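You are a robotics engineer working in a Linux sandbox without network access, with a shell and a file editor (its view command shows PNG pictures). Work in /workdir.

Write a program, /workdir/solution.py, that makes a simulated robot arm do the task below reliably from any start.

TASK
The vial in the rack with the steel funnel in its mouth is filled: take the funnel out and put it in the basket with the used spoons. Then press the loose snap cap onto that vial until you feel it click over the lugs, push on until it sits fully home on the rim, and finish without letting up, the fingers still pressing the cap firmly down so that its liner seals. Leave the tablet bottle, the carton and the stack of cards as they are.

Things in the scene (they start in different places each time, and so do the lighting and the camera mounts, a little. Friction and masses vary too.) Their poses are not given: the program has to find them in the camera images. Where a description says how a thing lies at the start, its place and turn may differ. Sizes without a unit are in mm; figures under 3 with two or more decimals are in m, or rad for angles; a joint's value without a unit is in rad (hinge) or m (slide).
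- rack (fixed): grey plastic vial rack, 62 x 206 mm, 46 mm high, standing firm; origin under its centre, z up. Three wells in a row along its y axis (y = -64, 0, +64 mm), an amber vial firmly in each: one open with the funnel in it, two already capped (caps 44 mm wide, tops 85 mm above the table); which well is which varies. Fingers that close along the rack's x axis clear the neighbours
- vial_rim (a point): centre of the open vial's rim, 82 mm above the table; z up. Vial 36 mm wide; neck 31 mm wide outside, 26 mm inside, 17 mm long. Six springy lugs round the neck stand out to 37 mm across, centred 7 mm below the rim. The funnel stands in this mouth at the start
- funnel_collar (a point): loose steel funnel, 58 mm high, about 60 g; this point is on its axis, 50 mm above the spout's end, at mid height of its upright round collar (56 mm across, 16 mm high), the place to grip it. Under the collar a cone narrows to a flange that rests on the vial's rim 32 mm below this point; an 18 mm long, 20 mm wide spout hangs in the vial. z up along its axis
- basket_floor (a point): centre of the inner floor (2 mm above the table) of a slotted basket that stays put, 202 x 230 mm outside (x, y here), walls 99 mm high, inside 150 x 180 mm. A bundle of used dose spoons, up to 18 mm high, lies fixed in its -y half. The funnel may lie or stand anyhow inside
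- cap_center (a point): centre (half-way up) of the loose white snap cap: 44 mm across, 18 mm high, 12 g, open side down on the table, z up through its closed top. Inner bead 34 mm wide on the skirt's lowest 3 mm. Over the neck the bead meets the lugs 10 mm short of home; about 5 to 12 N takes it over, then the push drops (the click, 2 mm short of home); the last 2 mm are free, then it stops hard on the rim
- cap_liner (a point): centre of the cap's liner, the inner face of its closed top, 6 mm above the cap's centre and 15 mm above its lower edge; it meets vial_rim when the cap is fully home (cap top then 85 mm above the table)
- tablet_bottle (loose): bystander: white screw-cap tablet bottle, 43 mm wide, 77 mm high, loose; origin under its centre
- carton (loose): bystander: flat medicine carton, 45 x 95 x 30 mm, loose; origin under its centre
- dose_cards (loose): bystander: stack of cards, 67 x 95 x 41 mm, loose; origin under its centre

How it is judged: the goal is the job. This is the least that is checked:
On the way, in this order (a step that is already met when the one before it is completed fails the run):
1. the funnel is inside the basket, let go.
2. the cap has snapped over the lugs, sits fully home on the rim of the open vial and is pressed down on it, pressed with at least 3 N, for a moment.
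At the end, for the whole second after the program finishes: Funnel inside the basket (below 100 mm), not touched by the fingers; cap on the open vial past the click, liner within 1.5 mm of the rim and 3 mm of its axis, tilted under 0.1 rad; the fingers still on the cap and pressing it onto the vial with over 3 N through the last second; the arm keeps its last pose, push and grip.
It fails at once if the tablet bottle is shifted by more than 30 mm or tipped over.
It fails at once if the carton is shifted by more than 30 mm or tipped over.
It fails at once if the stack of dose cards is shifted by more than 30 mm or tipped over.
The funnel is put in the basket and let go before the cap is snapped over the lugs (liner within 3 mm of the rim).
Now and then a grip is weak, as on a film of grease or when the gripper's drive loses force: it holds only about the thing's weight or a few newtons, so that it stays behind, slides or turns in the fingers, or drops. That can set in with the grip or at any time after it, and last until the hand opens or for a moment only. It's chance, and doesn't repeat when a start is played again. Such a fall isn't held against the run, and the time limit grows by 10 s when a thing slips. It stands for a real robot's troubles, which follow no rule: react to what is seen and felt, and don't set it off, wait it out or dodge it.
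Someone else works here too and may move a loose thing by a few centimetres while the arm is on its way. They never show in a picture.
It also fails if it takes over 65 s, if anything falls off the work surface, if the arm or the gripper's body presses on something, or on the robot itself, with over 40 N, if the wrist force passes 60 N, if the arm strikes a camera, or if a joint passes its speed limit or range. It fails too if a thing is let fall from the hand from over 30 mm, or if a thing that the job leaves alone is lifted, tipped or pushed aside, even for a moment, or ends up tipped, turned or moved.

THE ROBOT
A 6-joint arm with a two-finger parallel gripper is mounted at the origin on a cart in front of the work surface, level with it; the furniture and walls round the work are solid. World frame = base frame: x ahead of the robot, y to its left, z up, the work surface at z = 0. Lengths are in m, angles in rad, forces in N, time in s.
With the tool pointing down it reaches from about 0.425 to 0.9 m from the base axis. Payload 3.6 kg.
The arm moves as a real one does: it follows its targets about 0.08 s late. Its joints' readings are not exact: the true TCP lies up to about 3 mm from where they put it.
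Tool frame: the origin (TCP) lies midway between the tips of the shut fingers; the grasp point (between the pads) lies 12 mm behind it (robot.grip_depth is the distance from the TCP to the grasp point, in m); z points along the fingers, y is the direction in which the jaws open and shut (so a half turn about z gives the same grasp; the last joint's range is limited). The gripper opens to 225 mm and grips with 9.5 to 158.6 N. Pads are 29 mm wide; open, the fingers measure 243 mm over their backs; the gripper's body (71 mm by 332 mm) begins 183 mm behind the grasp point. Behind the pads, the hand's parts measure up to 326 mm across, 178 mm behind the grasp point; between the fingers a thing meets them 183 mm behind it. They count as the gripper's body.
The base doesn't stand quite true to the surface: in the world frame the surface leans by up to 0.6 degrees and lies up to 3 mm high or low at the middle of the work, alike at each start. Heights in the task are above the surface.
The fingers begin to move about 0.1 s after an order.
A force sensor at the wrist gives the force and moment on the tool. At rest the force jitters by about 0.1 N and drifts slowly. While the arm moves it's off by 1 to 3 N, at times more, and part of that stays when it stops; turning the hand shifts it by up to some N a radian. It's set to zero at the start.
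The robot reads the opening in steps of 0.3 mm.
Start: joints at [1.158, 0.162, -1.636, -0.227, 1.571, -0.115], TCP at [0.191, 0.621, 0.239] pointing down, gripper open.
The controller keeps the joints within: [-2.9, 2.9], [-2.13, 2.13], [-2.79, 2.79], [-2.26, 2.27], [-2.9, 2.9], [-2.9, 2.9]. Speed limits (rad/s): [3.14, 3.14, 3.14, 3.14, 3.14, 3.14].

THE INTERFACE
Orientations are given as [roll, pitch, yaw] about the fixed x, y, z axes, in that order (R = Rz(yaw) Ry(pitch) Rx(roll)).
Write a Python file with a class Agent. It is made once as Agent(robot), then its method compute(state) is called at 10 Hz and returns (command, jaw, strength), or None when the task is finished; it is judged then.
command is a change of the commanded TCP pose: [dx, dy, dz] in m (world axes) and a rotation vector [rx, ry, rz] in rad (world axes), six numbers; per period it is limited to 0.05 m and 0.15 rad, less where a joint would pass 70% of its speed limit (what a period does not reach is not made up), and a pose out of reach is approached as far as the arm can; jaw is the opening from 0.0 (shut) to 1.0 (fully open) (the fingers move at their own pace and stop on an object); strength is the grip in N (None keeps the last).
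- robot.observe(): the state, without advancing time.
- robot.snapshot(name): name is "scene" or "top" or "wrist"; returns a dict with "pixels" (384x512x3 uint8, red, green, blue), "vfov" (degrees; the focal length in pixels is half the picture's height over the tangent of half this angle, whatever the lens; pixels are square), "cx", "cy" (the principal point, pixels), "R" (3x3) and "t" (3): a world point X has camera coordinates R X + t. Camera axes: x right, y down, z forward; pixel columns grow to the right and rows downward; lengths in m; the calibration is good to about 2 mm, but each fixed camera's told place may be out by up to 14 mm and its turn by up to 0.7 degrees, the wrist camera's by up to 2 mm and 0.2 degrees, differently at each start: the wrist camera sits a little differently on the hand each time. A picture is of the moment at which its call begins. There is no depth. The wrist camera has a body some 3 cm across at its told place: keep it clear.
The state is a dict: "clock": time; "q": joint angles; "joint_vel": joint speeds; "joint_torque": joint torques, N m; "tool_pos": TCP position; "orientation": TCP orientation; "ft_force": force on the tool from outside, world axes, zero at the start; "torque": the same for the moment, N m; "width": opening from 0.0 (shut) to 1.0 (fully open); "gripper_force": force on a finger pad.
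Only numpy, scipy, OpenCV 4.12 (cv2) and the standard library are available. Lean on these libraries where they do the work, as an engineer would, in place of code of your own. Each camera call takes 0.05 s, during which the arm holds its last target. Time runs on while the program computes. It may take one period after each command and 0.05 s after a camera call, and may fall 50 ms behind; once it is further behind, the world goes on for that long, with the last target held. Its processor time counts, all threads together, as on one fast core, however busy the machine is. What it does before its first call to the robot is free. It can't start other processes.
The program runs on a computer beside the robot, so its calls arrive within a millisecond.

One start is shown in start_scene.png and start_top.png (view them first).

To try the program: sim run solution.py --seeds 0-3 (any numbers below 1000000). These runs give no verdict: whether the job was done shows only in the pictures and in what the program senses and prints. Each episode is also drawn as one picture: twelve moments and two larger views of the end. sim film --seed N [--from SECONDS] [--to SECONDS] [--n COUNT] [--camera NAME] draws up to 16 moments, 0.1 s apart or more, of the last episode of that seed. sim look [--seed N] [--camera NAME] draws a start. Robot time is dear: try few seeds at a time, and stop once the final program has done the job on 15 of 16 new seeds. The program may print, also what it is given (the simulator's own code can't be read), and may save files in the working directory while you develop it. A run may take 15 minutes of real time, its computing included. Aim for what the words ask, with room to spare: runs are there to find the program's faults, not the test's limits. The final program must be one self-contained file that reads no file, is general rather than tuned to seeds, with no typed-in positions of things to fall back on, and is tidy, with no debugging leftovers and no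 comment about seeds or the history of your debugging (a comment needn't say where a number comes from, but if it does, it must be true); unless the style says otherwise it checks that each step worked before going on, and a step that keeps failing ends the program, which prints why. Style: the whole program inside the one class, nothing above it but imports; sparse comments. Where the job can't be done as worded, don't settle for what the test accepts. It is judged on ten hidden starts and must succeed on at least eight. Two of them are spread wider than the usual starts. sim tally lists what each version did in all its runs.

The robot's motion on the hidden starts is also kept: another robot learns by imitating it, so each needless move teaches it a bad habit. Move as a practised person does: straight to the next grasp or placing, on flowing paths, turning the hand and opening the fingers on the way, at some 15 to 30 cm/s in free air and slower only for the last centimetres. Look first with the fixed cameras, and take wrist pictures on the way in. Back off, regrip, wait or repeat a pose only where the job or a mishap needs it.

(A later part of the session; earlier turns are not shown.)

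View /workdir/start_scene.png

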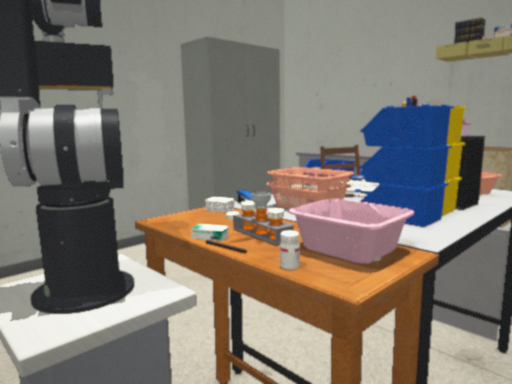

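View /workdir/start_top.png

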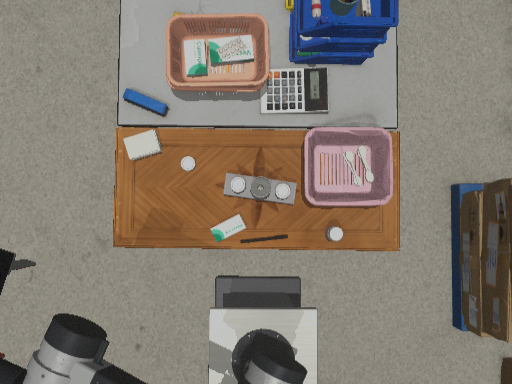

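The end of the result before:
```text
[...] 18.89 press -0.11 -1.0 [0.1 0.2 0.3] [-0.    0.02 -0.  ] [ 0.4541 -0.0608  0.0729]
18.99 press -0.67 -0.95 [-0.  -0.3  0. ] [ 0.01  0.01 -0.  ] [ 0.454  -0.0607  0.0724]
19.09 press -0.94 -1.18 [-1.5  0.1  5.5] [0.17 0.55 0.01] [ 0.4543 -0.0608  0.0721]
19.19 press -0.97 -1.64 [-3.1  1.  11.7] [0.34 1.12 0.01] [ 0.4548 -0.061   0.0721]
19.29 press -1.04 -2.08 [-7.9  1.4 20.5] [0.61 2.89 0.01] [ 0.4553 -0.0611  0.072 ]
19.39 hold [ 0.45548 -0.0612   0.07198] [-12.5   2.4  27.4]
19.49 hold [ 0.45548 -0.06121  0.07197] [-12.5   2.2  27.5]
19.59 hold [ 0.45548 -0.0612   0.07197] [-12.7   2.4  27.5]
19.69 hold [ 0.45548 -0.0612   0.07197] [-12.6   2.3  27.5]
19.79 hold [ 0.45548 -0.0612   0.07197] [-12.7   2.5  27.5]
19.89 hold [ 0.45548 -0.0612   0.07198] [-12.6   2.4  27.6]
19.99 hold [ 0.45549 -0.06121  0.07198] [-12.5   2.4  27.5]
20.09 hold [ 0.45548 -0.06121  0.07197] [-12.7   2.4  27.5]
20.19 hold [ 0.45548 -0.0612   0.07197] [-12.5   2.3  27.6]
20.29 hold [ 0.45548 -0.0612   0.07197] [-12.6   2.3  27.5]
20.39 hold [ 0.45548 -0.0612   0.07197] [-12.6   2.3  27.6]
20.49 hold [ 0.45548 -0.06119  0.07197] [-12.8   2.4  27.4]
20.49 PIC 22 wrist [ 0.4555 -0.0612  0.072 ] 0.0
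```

View /workdir/pics/film_15_0.png

```bash
cd /workdir/dev; cat > show.py <<'E'
import pickle,cv2,numpy as np,sys
np.set_printoptions(precision=4,suppress=True,linewidth=180)
L,pics=pickle.load(open(f'r_{sys.argv[1]}.pkl','rb'))
if sys.argv[2]=='log':
    a,b=map(float,sys.argv[3:5])
    for st,c,r in L:
        if a<=st['clock']<=b: print(f"{st['clock']:.2f}",(st['tool_pos']*1000).round(1),None if r is None else (r[0][[0,1,2,5]]*1000).round(1),'F',st['ft_force'].round(1),'T',st['torque'].round(2),'w',round(st['width']*225,1),round(st['gripper_force'],1))
else:
    I=[]
    for i in map(int,sys.argv[3:]):
        im=pics[i][2]['rgb'][...,::-1]
        if sys.argv[2]=='zoom': im=cv2.resize(im[130:310,136:376],(640,480),interpolation=cv2.INTER_CUBIC)
        I.append(cv2.putText(im.copy(),str(i),(5,20),0,.7,(255,255,0),2))
    while len(I)%3: I.append(I[0]*0)
    cv2.imwrite('o.png',np.vstack([np.hstack(I[i:i+3]) for i in range(0,len(I),3)]))
E
python3 show.py 34462 zoom 6 7 15 17 21 22;python3 show.py 34462 log 0 14.4
```

View /workdir/dev/o.png

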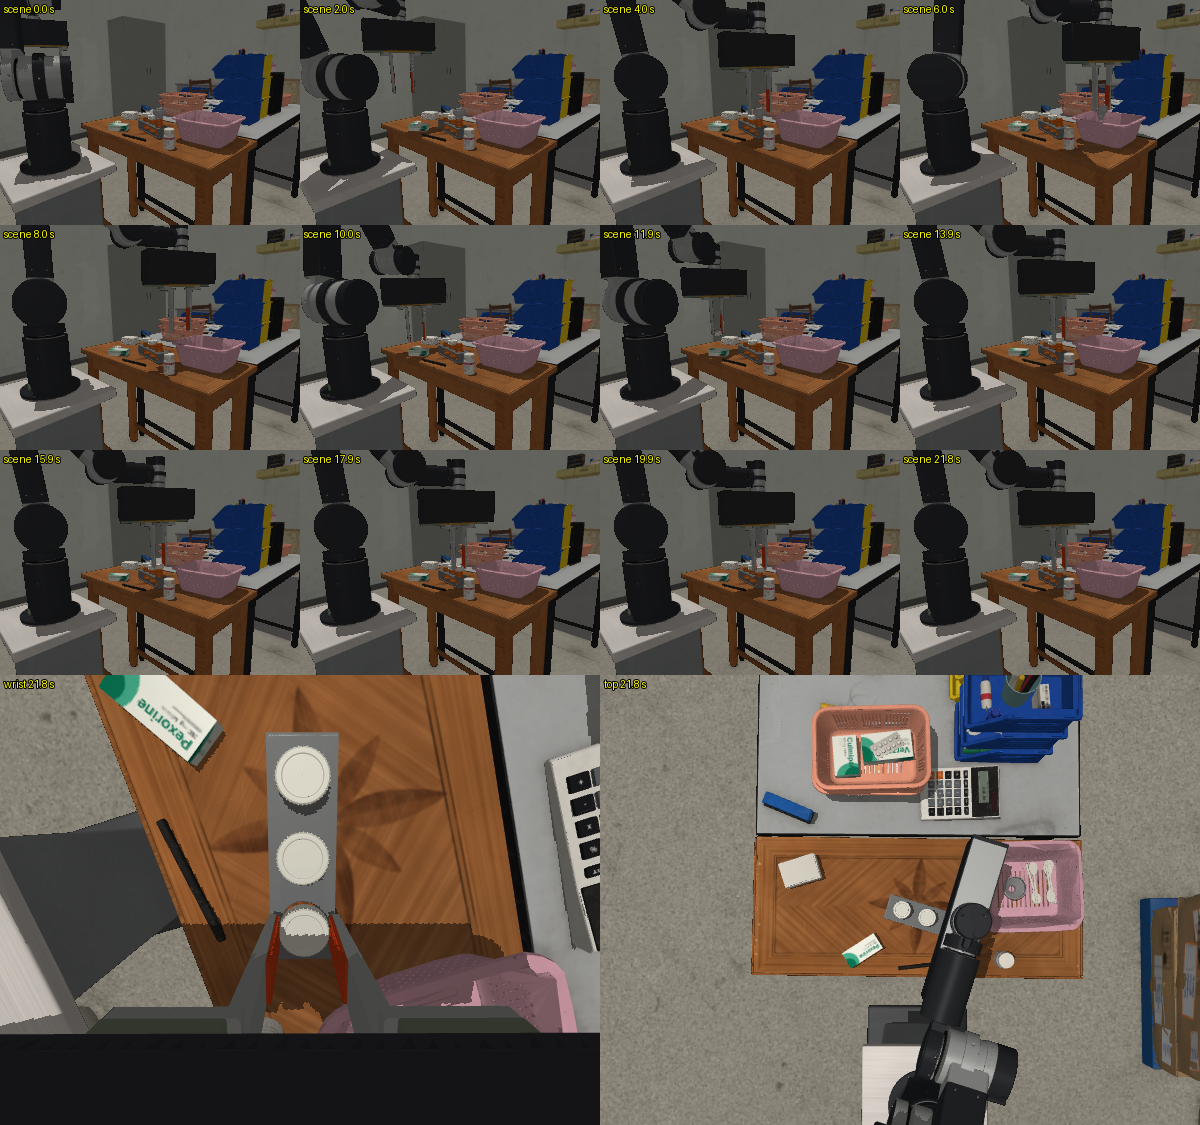

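```text
0.00 [190.6 621.1 238. ] [ 2.2 -5.6  0.  25. ] F [0. 0. 0.] T [-0. -0.  0.] w 225.1 0.0
0.24 [190.8 620.4 238.4] [  4.5 -11.1  -0.8  11. ] F [-0.7  2.3  0.5] T [ 0.27  0.06 -0.05] w 225.1 0.0
0.34 [193.1 612.7 237.8] [  6.7 -16.7  -1.6   0. ] F [-1.5  2.3  0.8] T [0.12 0.1  0.01] w 216.6 0.0
0.44 [198.5 599.7 236.8] [  8.9 -22.3  -2.4   0. ] F [-0.3  0.8  1.6] T [0.15 0.05 0.01] w 203.8 0.0
0.54 [206.1 581.3 235.3] [ 10.3 -25.8  -3.2   0. ] F [-1.1  1.6 -1.5] T [ 0.16  0.07 -0.01] w 190.4 0.0
0.64 [215.5 558.1 232.9] [ 10.3 -25.8  -3.7   0. ] F [-0.8  2.9  1. ] T [ 0.12  0.03 -0.  ] w 176.7 0.0
0.74 [225.9 532.5 229.7] [ 10.3 -25.8  -3.7   0. ] F [-2.7 -0.7  0.5] T [ 0.03  0.01 -0.  ] w 163.3 0.0
0.84 [236.3 506.7 226. ] [ 10.3 -25.8  -3.7   0. ] F [-0.4 -0.6  0.6] T [ 0.03 -0.01  0.  ] w 149.9 0.0
0.94 [246.6 480.9 222.3] [ 10.3 -25.8  -3.7   0. ] F [-0.9 -1.  -0.9] T [ 0.02 -0.   -0.  ] w 136.4 0.0
1.04 [256.9 455.1 218.7] [ 10.3 -25.8  -3.7   0. ] F [0.5 1.3 1.1] T [ 0.04  0.01 -0.01] w 122.7 0.0
1.14 [267.2 429.3 215. ] [ 10.3 -25.8  -3.7   0. ] F [0.3 1.4 0.6] T [ 0.03 -0.01 -0.01] w 109.3 0.0
1.24 [277.6 403.6 211.3] [ 10.3 -25.8  -3.7   0. ] F [-1.1  1.4  0. ] T [0.02 0.   0.  ] w 95.9 0.0
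1.34 [287.9 377.8 207.6] [ 10.3 -25.8  -3.7   0. ] F [-0.8  1.1 -1.7] T [ 0.   -0.03 -0.01] w 87.4 0.0
1.44 [298.2 352.  203.9] [ 10.3 -25.8  -3.7   0. ] F [ 0.2 -1.4 -0.1] T [ 0.02 -0.03 -0.  ] w 86.1 0.0
1.54 [308.5 326.3 200.2] [ 10.3 -25.8  -3.7   0. ] F [-0.5  1.7  0.3] T [ 0.01 -0.02 -0.01] w 86.1 0.0
1.64 [318.8 300.5 196.5] [ 10.3 -25.8  -3.7   0. ] F [0.7 0.5 2.7] T [ 0.02 -0.03  0.  ] w 86.1 0.0
1.74 [329.1 274.8 192.8] [ 10.3 -25.8  -3.7   0. ] F [0.4 0.7 0.6] T [ 0.   -0.04 -0.02] w 86.1 0.0
1.84 [339.4 249.1 189.1] [ 10.3 -25.8  -3.7   0. ] F [ 0.7  0.2 -0.1] T [ 0.03 -0.02  0.01] w 86.1 0.0
1.99 [350.2 222.  185.2] [ 10.3 -25.8  -3.7   0. ] F [-0.7  4.2  1.3] T [ 0.41  0.12 -0.  ] w 86.1 0.0
2.09 [360.  197.7 181.7] [ 10.3 -25.8  -3.7   0. ] F [0.2 0.8 0.2] T [ 0.07 -0.01  0.  ] w 86.1 0.0
2.19 [370.3 171.9 177.9] [ 10.3 -25.8  -3.7   0. ] F [-0.9  0.6 -0.2] T [ 0.02 -0.02 -0.01] w 86.1 0.0
2.29 [380.7 146.2 175. ] [ 10.3 -25.8  -3.7   0. ] F [1.4 1.1 0.2] T [ 0.02 -0.    0.01] w 86.1 0.0
2.39 [391.7 120.5 173.2] [  9.5 -26.1  -3.7  -0. ] F [-0.6 -0.7  0. ] T [0.03 0.02 0.  ] w 86.1 0.0
2.54 [402.2  93.2 169.7] [  9.5 -26.1  -3.7   0. ] F [-3.3  3.3  1.1] T [0.44 0.18 0.  ] w 86.1 0.0
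2.64 [411.5  68.6 166.3] [  9.5 -26.1  -3.7   0. ] F [-0.1  0.5 -0.1] T [0.06 0.03 0.01] w 86.1 0.0
2.74 [420.7  42.6 162.3] [  9.2 -25.   -3.7   0. ] F [ 1.2  2.1 -1.4] T [ 0.04 -0.02  0.01] w 86.1 0.0
2.84 [428.2  17.  156.6] [  6.8 -20.8  -3.8 -17.2] F [ 0.2 -0.2  1. ] T [-0.01 -0.03  0.01] w 86.1 0.0
2.99 [434.3  -7.4 149.9] [  5.4 -16.5  -2.9   0. ] F [-1.3  1.   0.4] T [ 0.34  0.14 -0.  ] w 86.1 0.0
3.09 [440.3 -25.5 146.5] [  4.  -12.2  -2.3   0. ] F [0.6 1.7 0.7] T [-0.05 -0.03 -0.01] w 86.1 0.0
3.19 [445.4 -40.7 143.9] [ 2.1 -8.  -1.7 -5.1] F [-0.4 -1.2  0.3] T [-0.04  0.02  0.  ] w 86.1 0.0
3.34 [450.9 -53.  142.5] [ 0.9 -3.4 -7.7  0. ] F [-0.   0.2  0.1] T [ 0.1   0.05 -0.  ] w 86.1 0.0
3.44 [455.2 -59.9 140.9] [  0.    0.  -12.3   0. ] F [-1.4 -0.2 -0.4] T [-0.01  0.19 -0.  ] w 86.1 0.0
3.54 [459.9 -63.7 135.4] [-0.6  0.1 -9.5 -4.8] F [ 1.5 -1.1  1. ] T [-0.09 -0.08  0.01] w 86.1 0.0
3.69 [458.6 -63.5 122.3] [ 0.   0.  -6.5  0. ] F [ 0.  -0.6  1.6] T [ 0.02  0.03 -0.01] w 86.1 0.0
3.79 [457.7 -63.3 113.7] [ 0.   0.  -3.5  0. ] F [ 0.  -0.5  0.2] T [0.01 0.04 0.01] w 86.1 0.0
3.89 [456.7 -63.  107. ] [0. 0. 0. 0.] F [ 0.1  0.2 -1.2] T [0.02 0.04 0.  ] w 86.1 0.0
3.99 [455.8 -62.7 103.7] [0. 0. 0. 0.] F [-0.3  0.7 -0.5] T [ 0.03  0.04 -0.  ] w 86.1 0.0
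4.09 [455.4 -62.6 103.2] [0. 0. 0. 0.] F [-0.   0.2 -0.1] T [ 0.   -0.    0.02] w 77.5 0.0
4.19 [455.2 -62.5 103. ] [0. 0. 0. 0.] F [ 0.  -0.1 -0.1] T [ 0.01 -0.01 -0.01] w 64.8 0.0
4.29 [455.  -62.4 102.9] [0. 0. 0. 0.] F [-0.1  0.2  1.6] T [ 0.02  0.01 -0.  ] w 55.3 20.0
4.39 [455.1 -62.4 102.9] [0. 0. 6. 0.] F [-0.1  0.2  1.6] T [0.02 0.05 0.01] w 55.3 20.0
4.54 [454.6 -62.5 102.8] [ 0.  0. 12.  0.] F [ 1.9 -0.3  7.2] T [-0.23 -0.68 -0.01] w 55.3 20.0
4.64 [451.  -61.4 106.4] [ 0.  0. 18.  0.] F [ 9.4 -0.4 -6.2] T [-0.41 -3.57 -0.02] w 55.3 20.0
4.74 [451.1 -61.5 119.7] [ 3.1 -5.1 15.3  0. ] F [ 2.5 -1.2 -1.9] T [-0.17 -0.82  0.  ] w 55.3 20.0
4.84 [452.2 -63.2 136.3] [  6.2 -10.3  12.1   0. ] F [-0.7  0.6 -0.4] T [ 0.14  0.03 -0.  ] w 55.3 20.0
4.94 [456.6 -69.9 150.8] [  9.3 -15.4   7.8   0. ] F [2.  1.2 0. ] T [ 0.12 -0.13 -0.01] w 55.3 20.0
5.04 [464.4 -81.7 164.1] [ 12.4 -20.6   1.8   0. ] F [-0.9  0.5  0.5] T [0.17 0.03 0.01] w 55.3 20.0
5.14 [475.2 -98.7 171.5] [ 14.4 -24.   -0.    0. ] F [-3.2  0.2 -1.9] T [ 0.16  0.06 -0.01] w 55.3 20.0
5.24 [ 486.8 -119.6  172.3] [ 13.9 -23.1  -0.    0. ] F [ 0.5 -1.1  1.2] T [ 0.12  0.   -0.01] w 55.3 20.0
5.34 [ 498.8 -142.1  170.7] [ 11.6 -19.3   0.    0. ] F [-0.2  0.3 -1. ] T [0.01 0.01 0.01] w 55.3 20.0
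5.44 [ 512.  -164.   170.8] [  9.3 -15.4   0.    0. ] F [ 0.  -0.4  0.1] T [-0.09 -0.12  0.01] w 55.3 20.0
5.54 [ 523.  -182.1  170.8] [  6.9 -11.5  -6.    0. ] F [ 0.2 -0.3  0.8] T [-0.09 -0.07  0.  ] w 55.3 20.0
5.64 [ 532.  -196.6  169.2] [  4.6  -7.7 -12.    0. ] F [-0.5 -0.8  1.3] T [-0.1  -0.12 -0.  ] w 55.3 20.0
5.74 [ 538.4 -207.1  161.7] [  2.3  -3.8 -18.    0. ] F [-0.6 -0.8 -0.1] T [ 0.01  0.15 -0.  ] w 55.3 20.0
5.84 [ 546.  -215.6  152. ] [  0.   0. -22.   0.] F [ 2.3 -2.3  2.6] T [-0.18 -0.25 -0.01] w 55.3 20.0
5.94 [ 548.9 -219.   134.2] [  0.    0.  -19.4   0. ] F [ 2.2 -0.7  1.8] T [-0.11 -0.09 -0.  ] w 55.3 20.0
6.09 [ 548.5 -218.9  111.7] [  0.    0.  -16.4   0. ] F [1.  0.5 3.2] T [-0.02 -0.06  0.  ] w 55.3 20.0
6.19 [ 548.7 -219.    94.4] [  0.    0.  -13.4   0. ] F [-0.5 -0.7 -0.6] T [0.02 0.04 0.01] w 55.3 20.0
6.29 [ 548.3 -218.8   78.5] [  0.    0.  -10.4   0. ] F [-1.5 -1.2 -0.6] T [ 0.04  0.04 -0.  ] w 55.3 20.0
6.39 [ 548.2 -218.8   65.9] [ 0.   0.  -7.4  0. ] F [-0.2 -0.1 -1.4] T [ 0.02  0.02 -0.01] w 55.3 20.0
6.49 [ 548.2 -218.8   56.4] [ 0.   0.  -4.4  0. ] F [-1.2  0.3 -2.2] T [ 0.04  0.04 -0.02] w 55.3 20.0
6.59 [ 548.4 -218.9   49.8] [ 0.  0. -1.  0.] F [-0.5 -0.1 -1.9] T [0.02 0.04 0.  ] w 55.3 20.0
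6.69 [ 548.4 -218.9   46.2] [0. 0. 0. 0.] F [ 0.6  0.3 -1.1] T [ 0.04  0.03 -0.  ] w 55.3 20.0
6.79 [ 548.5 -218.9   45.4] [0. 0. 0. 0.] F [-0.   0.1 -0.8] T [ 0.03  0.02 -0.  ] w 55.3 20.0
6.89 [ 548.7 -219.    45.5] [0. 0. 0. 0.] F [0.  0.3 1. ] T [0.06 0.05 0.01] w 63.5 0.0
6.99 [ 548.7 -219.1   45.5] [ 0.  0.  6. -0.] F [0.1 0.3 0.4] T [ 0.03  0.03 -0.01] w 75.9 0.0
7.09 [ 548.5 -218.9   45.5] [ 0.  0. 12. -0.] F [ 0.9 -0.7  0.4] T [-0.13 -0.19  0.  ] w 79.5 0.0
7.19 [ 544.3 -216.6   48.4] [ 0.  0. 18. -0.] F [-1.2  1.3 -2.2] T [0.13 0.13 0.  ] w 79.8 0.0
7.29 [ 544.2 -216.6   61.7] [ 0.   0.  21.5 -0. ] F [-0.8 -0.1 -2. ] T [-0.01 -0.02  0.01] w 79.8 0.0
7.39 [ 544.8 -216.9   80.7] [-1.3  5.9 15.5 -1.2] F [-0.5  0.7  1.6] T [-0.01 -0.05 -0.  ] w 79.8 0.0
7.49 [ 544.8 -216.4  100.7] [-2.6 11.7  9.5  0. ] F [ 0.2 -1.3  3.2] T [-0.23 -0.07 -0.02] w 79.8 0.0
7.59 [ 543.2 -210.   114.9] [-3.8 17.6  3.5  0. ] F [ 0.4 -1.5  1.5] T [-0.15 -0.07 -0.  ] w 79.8 0.0
7.69 [ 542.7 -197.7  125.4] [-5.1 23.4 -0.7  0. ] F [-0.2 -1.4  2.9] T [-0.22 -0.14  0.01] w 79.8 0.0
7.79 [ 541.6 -178.9  131.7] [-6.  27.4 -0.   0. ] F [ 1.2 -0.2  3.5] T [-0.12 -0.14 -0.01] w 79.8 0.0
7.89 [ 535.2 -153.3  130.8] [-6.  27.4  0.   0. ] F [1.2 0.9 1.1] T [-0.06 -0.02 -0.  ] w 79.8 0.0
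7.99 [ 528.7 -125.6  130.3] [-6.  27.4  0.   0. ] F [-2.2 -1.1 -0.1] T [0.03 0.01 0.02] w 79.8 0.0
8.09 [522.6 -98.  130.3] [-6.  27.4  0.   0. ] F [-0.5  0.7  1.1] T [ 0.02 -0.02 -0.01] w 79.8 0.0
8.19 [516.9 -70.6 130.5] [-6.  27.4  0.   0. ] F [-0.3  1.7  0.7] T [ 0.01 -0.   -0.  ] w 79.8 0.0
8.29 [511.4 -43.4 130.8] [-6.  27.4  0.   0. ] F [ 1.8  0.1 -0.7] T [ 0.02 -0.01  0.01] w 79.8 0.0
8.39 [506.1 -16.1 131.2] [-6.  27.4  0.   0. ] F [ 0.4 -0.5  1.8] T [ 0.02 -0.01  0.01] w 79.8 0.0
8.54 [500.4  12.8 131.6] [-6.  27.4  0.   0. ] F [ 1.8 -3.7  0.1] T [-0.44 -0.17 -0.  ] w 79.8 0.0
8.64 [494.6  38.8 131.4] [-6.1 27.3  0.  -0. ] F [ 0.1 -3.2 -0.7] T [-0.02  0.01  0.01] w 79.8 0.0
8.79 [488.2  67.8 131.4] [-6.1 27.3  0.   0. ] F [ 2.7 -3.4  0.2] T [-0.41 -0.11 -0.01] w 79.8 0.0
8.89 [482.5  93.8 131.4] [-6.1 27.3  0.   0. ] F [-0.4 -1.9 -0. ] T [-0.03  0.01 -0.  ] w 79.8 0.0
8.99 [476.2 121.3 131.4] [-6.  27.4  0.  -0.2] F [-0.4 -1.9  2.1] T [-0.01 -0.02 -0.01] w 79.8 0.0
9.14 [468.  149.9 131.3] [-5.5 25.   0.   0. ] F [ 2.1 -3.8  3.4] T [-0.44 -0.15 -0.01] w 79.8 0.0
9.24 [459.8 174.4 129.7] [-4.5 20.6 -6.   0. ] F [-0.3  0.3 -1.3] T [ 0.    0.07 -0.01] w 79.8 0.0
9.34 [452.7 197.4 126.7] [ -3.5  16.2 -12.    0. ] F [-1.1  0.7 -0.6] T [0.07 0.21 0.01] w 79.8 0.0
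9.44 [451.3 217.5 121.8] [ -2.4  11.8 -17.6   0. ] F [0.5 1.6 4.8] T [ 0.12 -0.1  -0.  ] w 79.8 0.0
9.59 [450.6 234.1 109.6] [ -1.5   7.4 -16.    0. ] F [ 2.6 -1.6  5. ] T [-0.13 -0.1  -0.  ] w 79.8 0.0
9.69 [448.5 243.8  93. ] [ -0.5   2.5 -19.4   0. ] F [ 0.5  0.4 -0. ] T [0.08 0.05 0.  ] w 79.8 0.0
9.79 [447.3 249.8  75.6] [  0.2   0.2 -16.4   0. ] F [-0.6  1.7  1.4] T [0.12 0.01 0.  ] w 79.8 0.0
9.94 [446.8 251.9  56.2] [  0.    0.  -13.4   0. ] F [-0.2  1.4  2.1] T [ 0.03 -0.03 -0.  ] w 79.8 0.0
10.04 [447.1 252.   41.6] [ -0.   -0.2 -10.4   0. ] F [-0.   1.3 -0.9] T [0.01 0.02 0.  ] w 79.8 0.0
10.19 [447.  252.   28.1] [ 0.   0.1 -7.4  0. ] F [-0.   1.4  2.2] T [ 0.02 -0.03 -0.01] w 79.8 0.0
10.34 [446.9 251.9  18.3] [ 0.   0.  -4.4  0. ] F [ 0.1 -0.3  0.9] T [-0.01 -0.    0.  ] w 79.8 0.0
10.44 [446.7 251.9  11.7] [ 0.  0. -1.  0.] F [-0.5  1.1 -0.3] T [ 0.01  0.02 -0.01] w 79.8 0.0
10.54 [446.2 251.7   7.6] [0. 0. 0. 0.] F [ 0.8 -1.  -0.5] T [-0.07 -0.04 -0.01] w 79.8 0.0
10.69 [446.1 252.    6.5] [0. 0. 0. 0.] F [0.1 0.1 0.6] T [ 0.01  0.03 -0.01] w 79.8 0.0
10.79 [446.1 252.1   6.6] [0. 0. 0. 0.] F [-0.2  0.3  0.2] T [ 0.04 -0.02 -0.01] w 71.7 0.0
10.89 [446.1 252.1   6.5] [0. 0. 0. 0.] F [0.  0.4 0.3] T [ 0.05 -0.02 -0.  ] w 58.9 0.0
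10.99 [446.1 252.1   6.5] [0. 0. 0. 0.] F [-0.4  0.7  0.1] T [ 0.05  0.05 -0.01] w 45.5 0.0
11.09 [446.1 252.1   6.5] [0. 0. 0. 0.] F [-0.2  0.2  1.5] T [0.   0.1  0.01] w 42.9 60.0
11.19 [446.1 252.1   6.5] [0. 0. 6. 0.] F [-0.4  0.1  1.9] T [-0.    0.12  0.01] w 42.9 60.0
11.34 [445.7 252.    6.8] [ 0.  0. 12.  0.] F [2.  1.2 0.3] T [ 0.15 -0.31 -0.  ] w 42.9 60.0
11.44 [441.  250.2  10.6] [ 0.  0. 18.  0.] F [-1.3 -1.3 -4.6] T [-0.04  0.16 -0.01] w 42.9 60.0
11.54 [440.6 250.   23.6] [ 0.  0. 22.  0.] F [-0.1 -1.2 -3.1] T [ 0.03 -0.03  0.  ] w 42.9 60.0
11.64 [441.1 250.2  42.6] [ 0.1 -6.  17.3  0. ] F [ 0.4 -1.1  1.3] T [ 0.02 -0.05  0.  ] w 42.9 60.0
11.74 [441.3 249.7  63.2] [  0.3 -12.   16.3   0. ] F [ 0.9 -0.6  1.6] T [ 0.26 -0.03 -0.  ] w 42.9 60.0
11.84 [441.2 243.1  80.4] [  0.4 -18.   13.5   0. ] F [-0.6  0.5  0.8] T [ 0.18 -0.02  0.  ] w 42.9 60.0
11.94 [441.7 229.8  95.8] [  0.6 -24.    9.7   0. ] F [1.8 0.7 0.4] T [ 0.17 -0.05  0.  ] w 42.9 60.0
12.04 [442.5 210.3 108.3] [  0.7 -27.7   4.3   0. ] F [-0.1  0.8  0.2] T [ 0.17 -0.07 -0.  ] w 42.9 60.0
12.14 [445.8 186.1 118.5] [  0.7 -28.    0.1   0. ] F [ 0.5  0.4 -0.9] T [0.09 0.07 0.  ] w 42.9 60.0
12.24 [449.8 159.2 124.5] [  0.7 -28.    0.    0. ] F [1.1 1.4 1.5] T [ 0.03 -0.1   0.01] w 42.9 60.0
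12.34 [450.5 131.  124.6] [  0.7 -28.    0.    0. ] F [0.4 1.4 0.4] T [ 0.01 -0.01 -0.01] w 42.9 60.0
12.44 [451.2 102.9 124.5] [  0.7 -28.    0.    0. ] F [-1.7  0.9  1.3] T [ 0.02 -0.01 -0.01] w 42.9 60.0
12.54 [452.1  74.8 124.5] [  0.7 -28.    0.    0. ] F [0.3 2.1 0.9] T [ 0.01 -0.01 -0.  ] w 42.9 60.0
12.64 [452.9  46.7 124.5] [  0.6 -25.5   0.    0. ] F [-1.   1.1  0.6] T [ 0.02 -0.01 -0.01] w 42.9 60.0
12.74 [453.7  19.5 124.5] [  0.6 -21.1   0.   -0. ] F [-0.5 -1.1  1.2] T [-0.04  0.    0.  ] w 42.9 60.0
12.89 [453.9  -6.6 124.5] [  0.4 -16.6   0.    0. ] F [-0.5  2.2 -0.2] T [ 0.33 -0.04  0.01] w 42.9 60.0
12.99 [453.2 -24.8 124.5] [  0.3 -12.1   0.    0. ] F [ 0.  -1.8  0.2] T [-0.04 -0.    0.01] w 42.9 60.0
13.09 [452.  -39.7 124. ] [ 0.2 -7.6 -6.   0. ] F [ 1.  -0.1  0.9] T [-0.06 -0.04 -0.01] w 42.9 60.0
13.19 [450.9 -50.6 121.5] [  0.1  -2.6 -10.7   0. ] F [-1.8  0.3 -1.2] T [-0.    0.26  0.01] w 42.9 60.0
13.29 [455.2 -58.6 117.9] [-0.1 -0.1 -7.7 -0.1] F [ 1.4 -1.4  2. ] T [-0.17 -0.14  0.01] w 42.9 60.0
13.44 [454.8 -61.1 107.4] [ 0.   0.  -4.7  0. ] F [-0.4  0.7  2. ] T [ 0.01  0.01 -0.01] w 42.9 60.0
13.54 [454.3 -61.3 100.5] [ 0.   0.  -1.4  0. ] F [-0.5  1.  -0.7] T [0.03 0.01 0.01] w 42.9 60.0
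13.64 [453.7 -61.3  96.2] [0. 0. 0. 0.] F [-0.5  0.  -1.1] T [0.01 0.03 0.  ] w 42.9 60.0
13.79 [453.7 -61.5  95.1] [0. 0. 0. 0.] F [-0.2 -0.2  0.2] T [ 0.01  0.01 -0.01] w 42.9 60.0
13.89 [453.7 -61.6  95.1] [-0.   0.1  0.   0. ] F [ 0.1  0.  -0. ] T [0.02 0.01 0.01] w 42.9 60.0
14.04 [453.6 -61.6  95. ] [0. 0. 0. 0.] F [-0.   0.3  0.1] T [0.02 0.01 0.01] w 42.9 60.0
14.14 [453.6 -61.6  94.9] [0. 0. 0. 0.] F [ 0.1  0.1 -0.1] T [ 0.02  0.02 -0.01] w 42.9 60.0
14.24 [453.5 -61.6  94.9] [0.2 0.  0.  0. ] F [0.1 0.1 0.2] T [ 0.02  0.02 -0.01] w 42.9 60.0
14.39 [453.6 -61.3  94.9] [ 0.   0.  -0.5  0. ] F [0.1 0.2 0.2] T [ 0.04  0.   -0.  ] w 42.9 60.0
```

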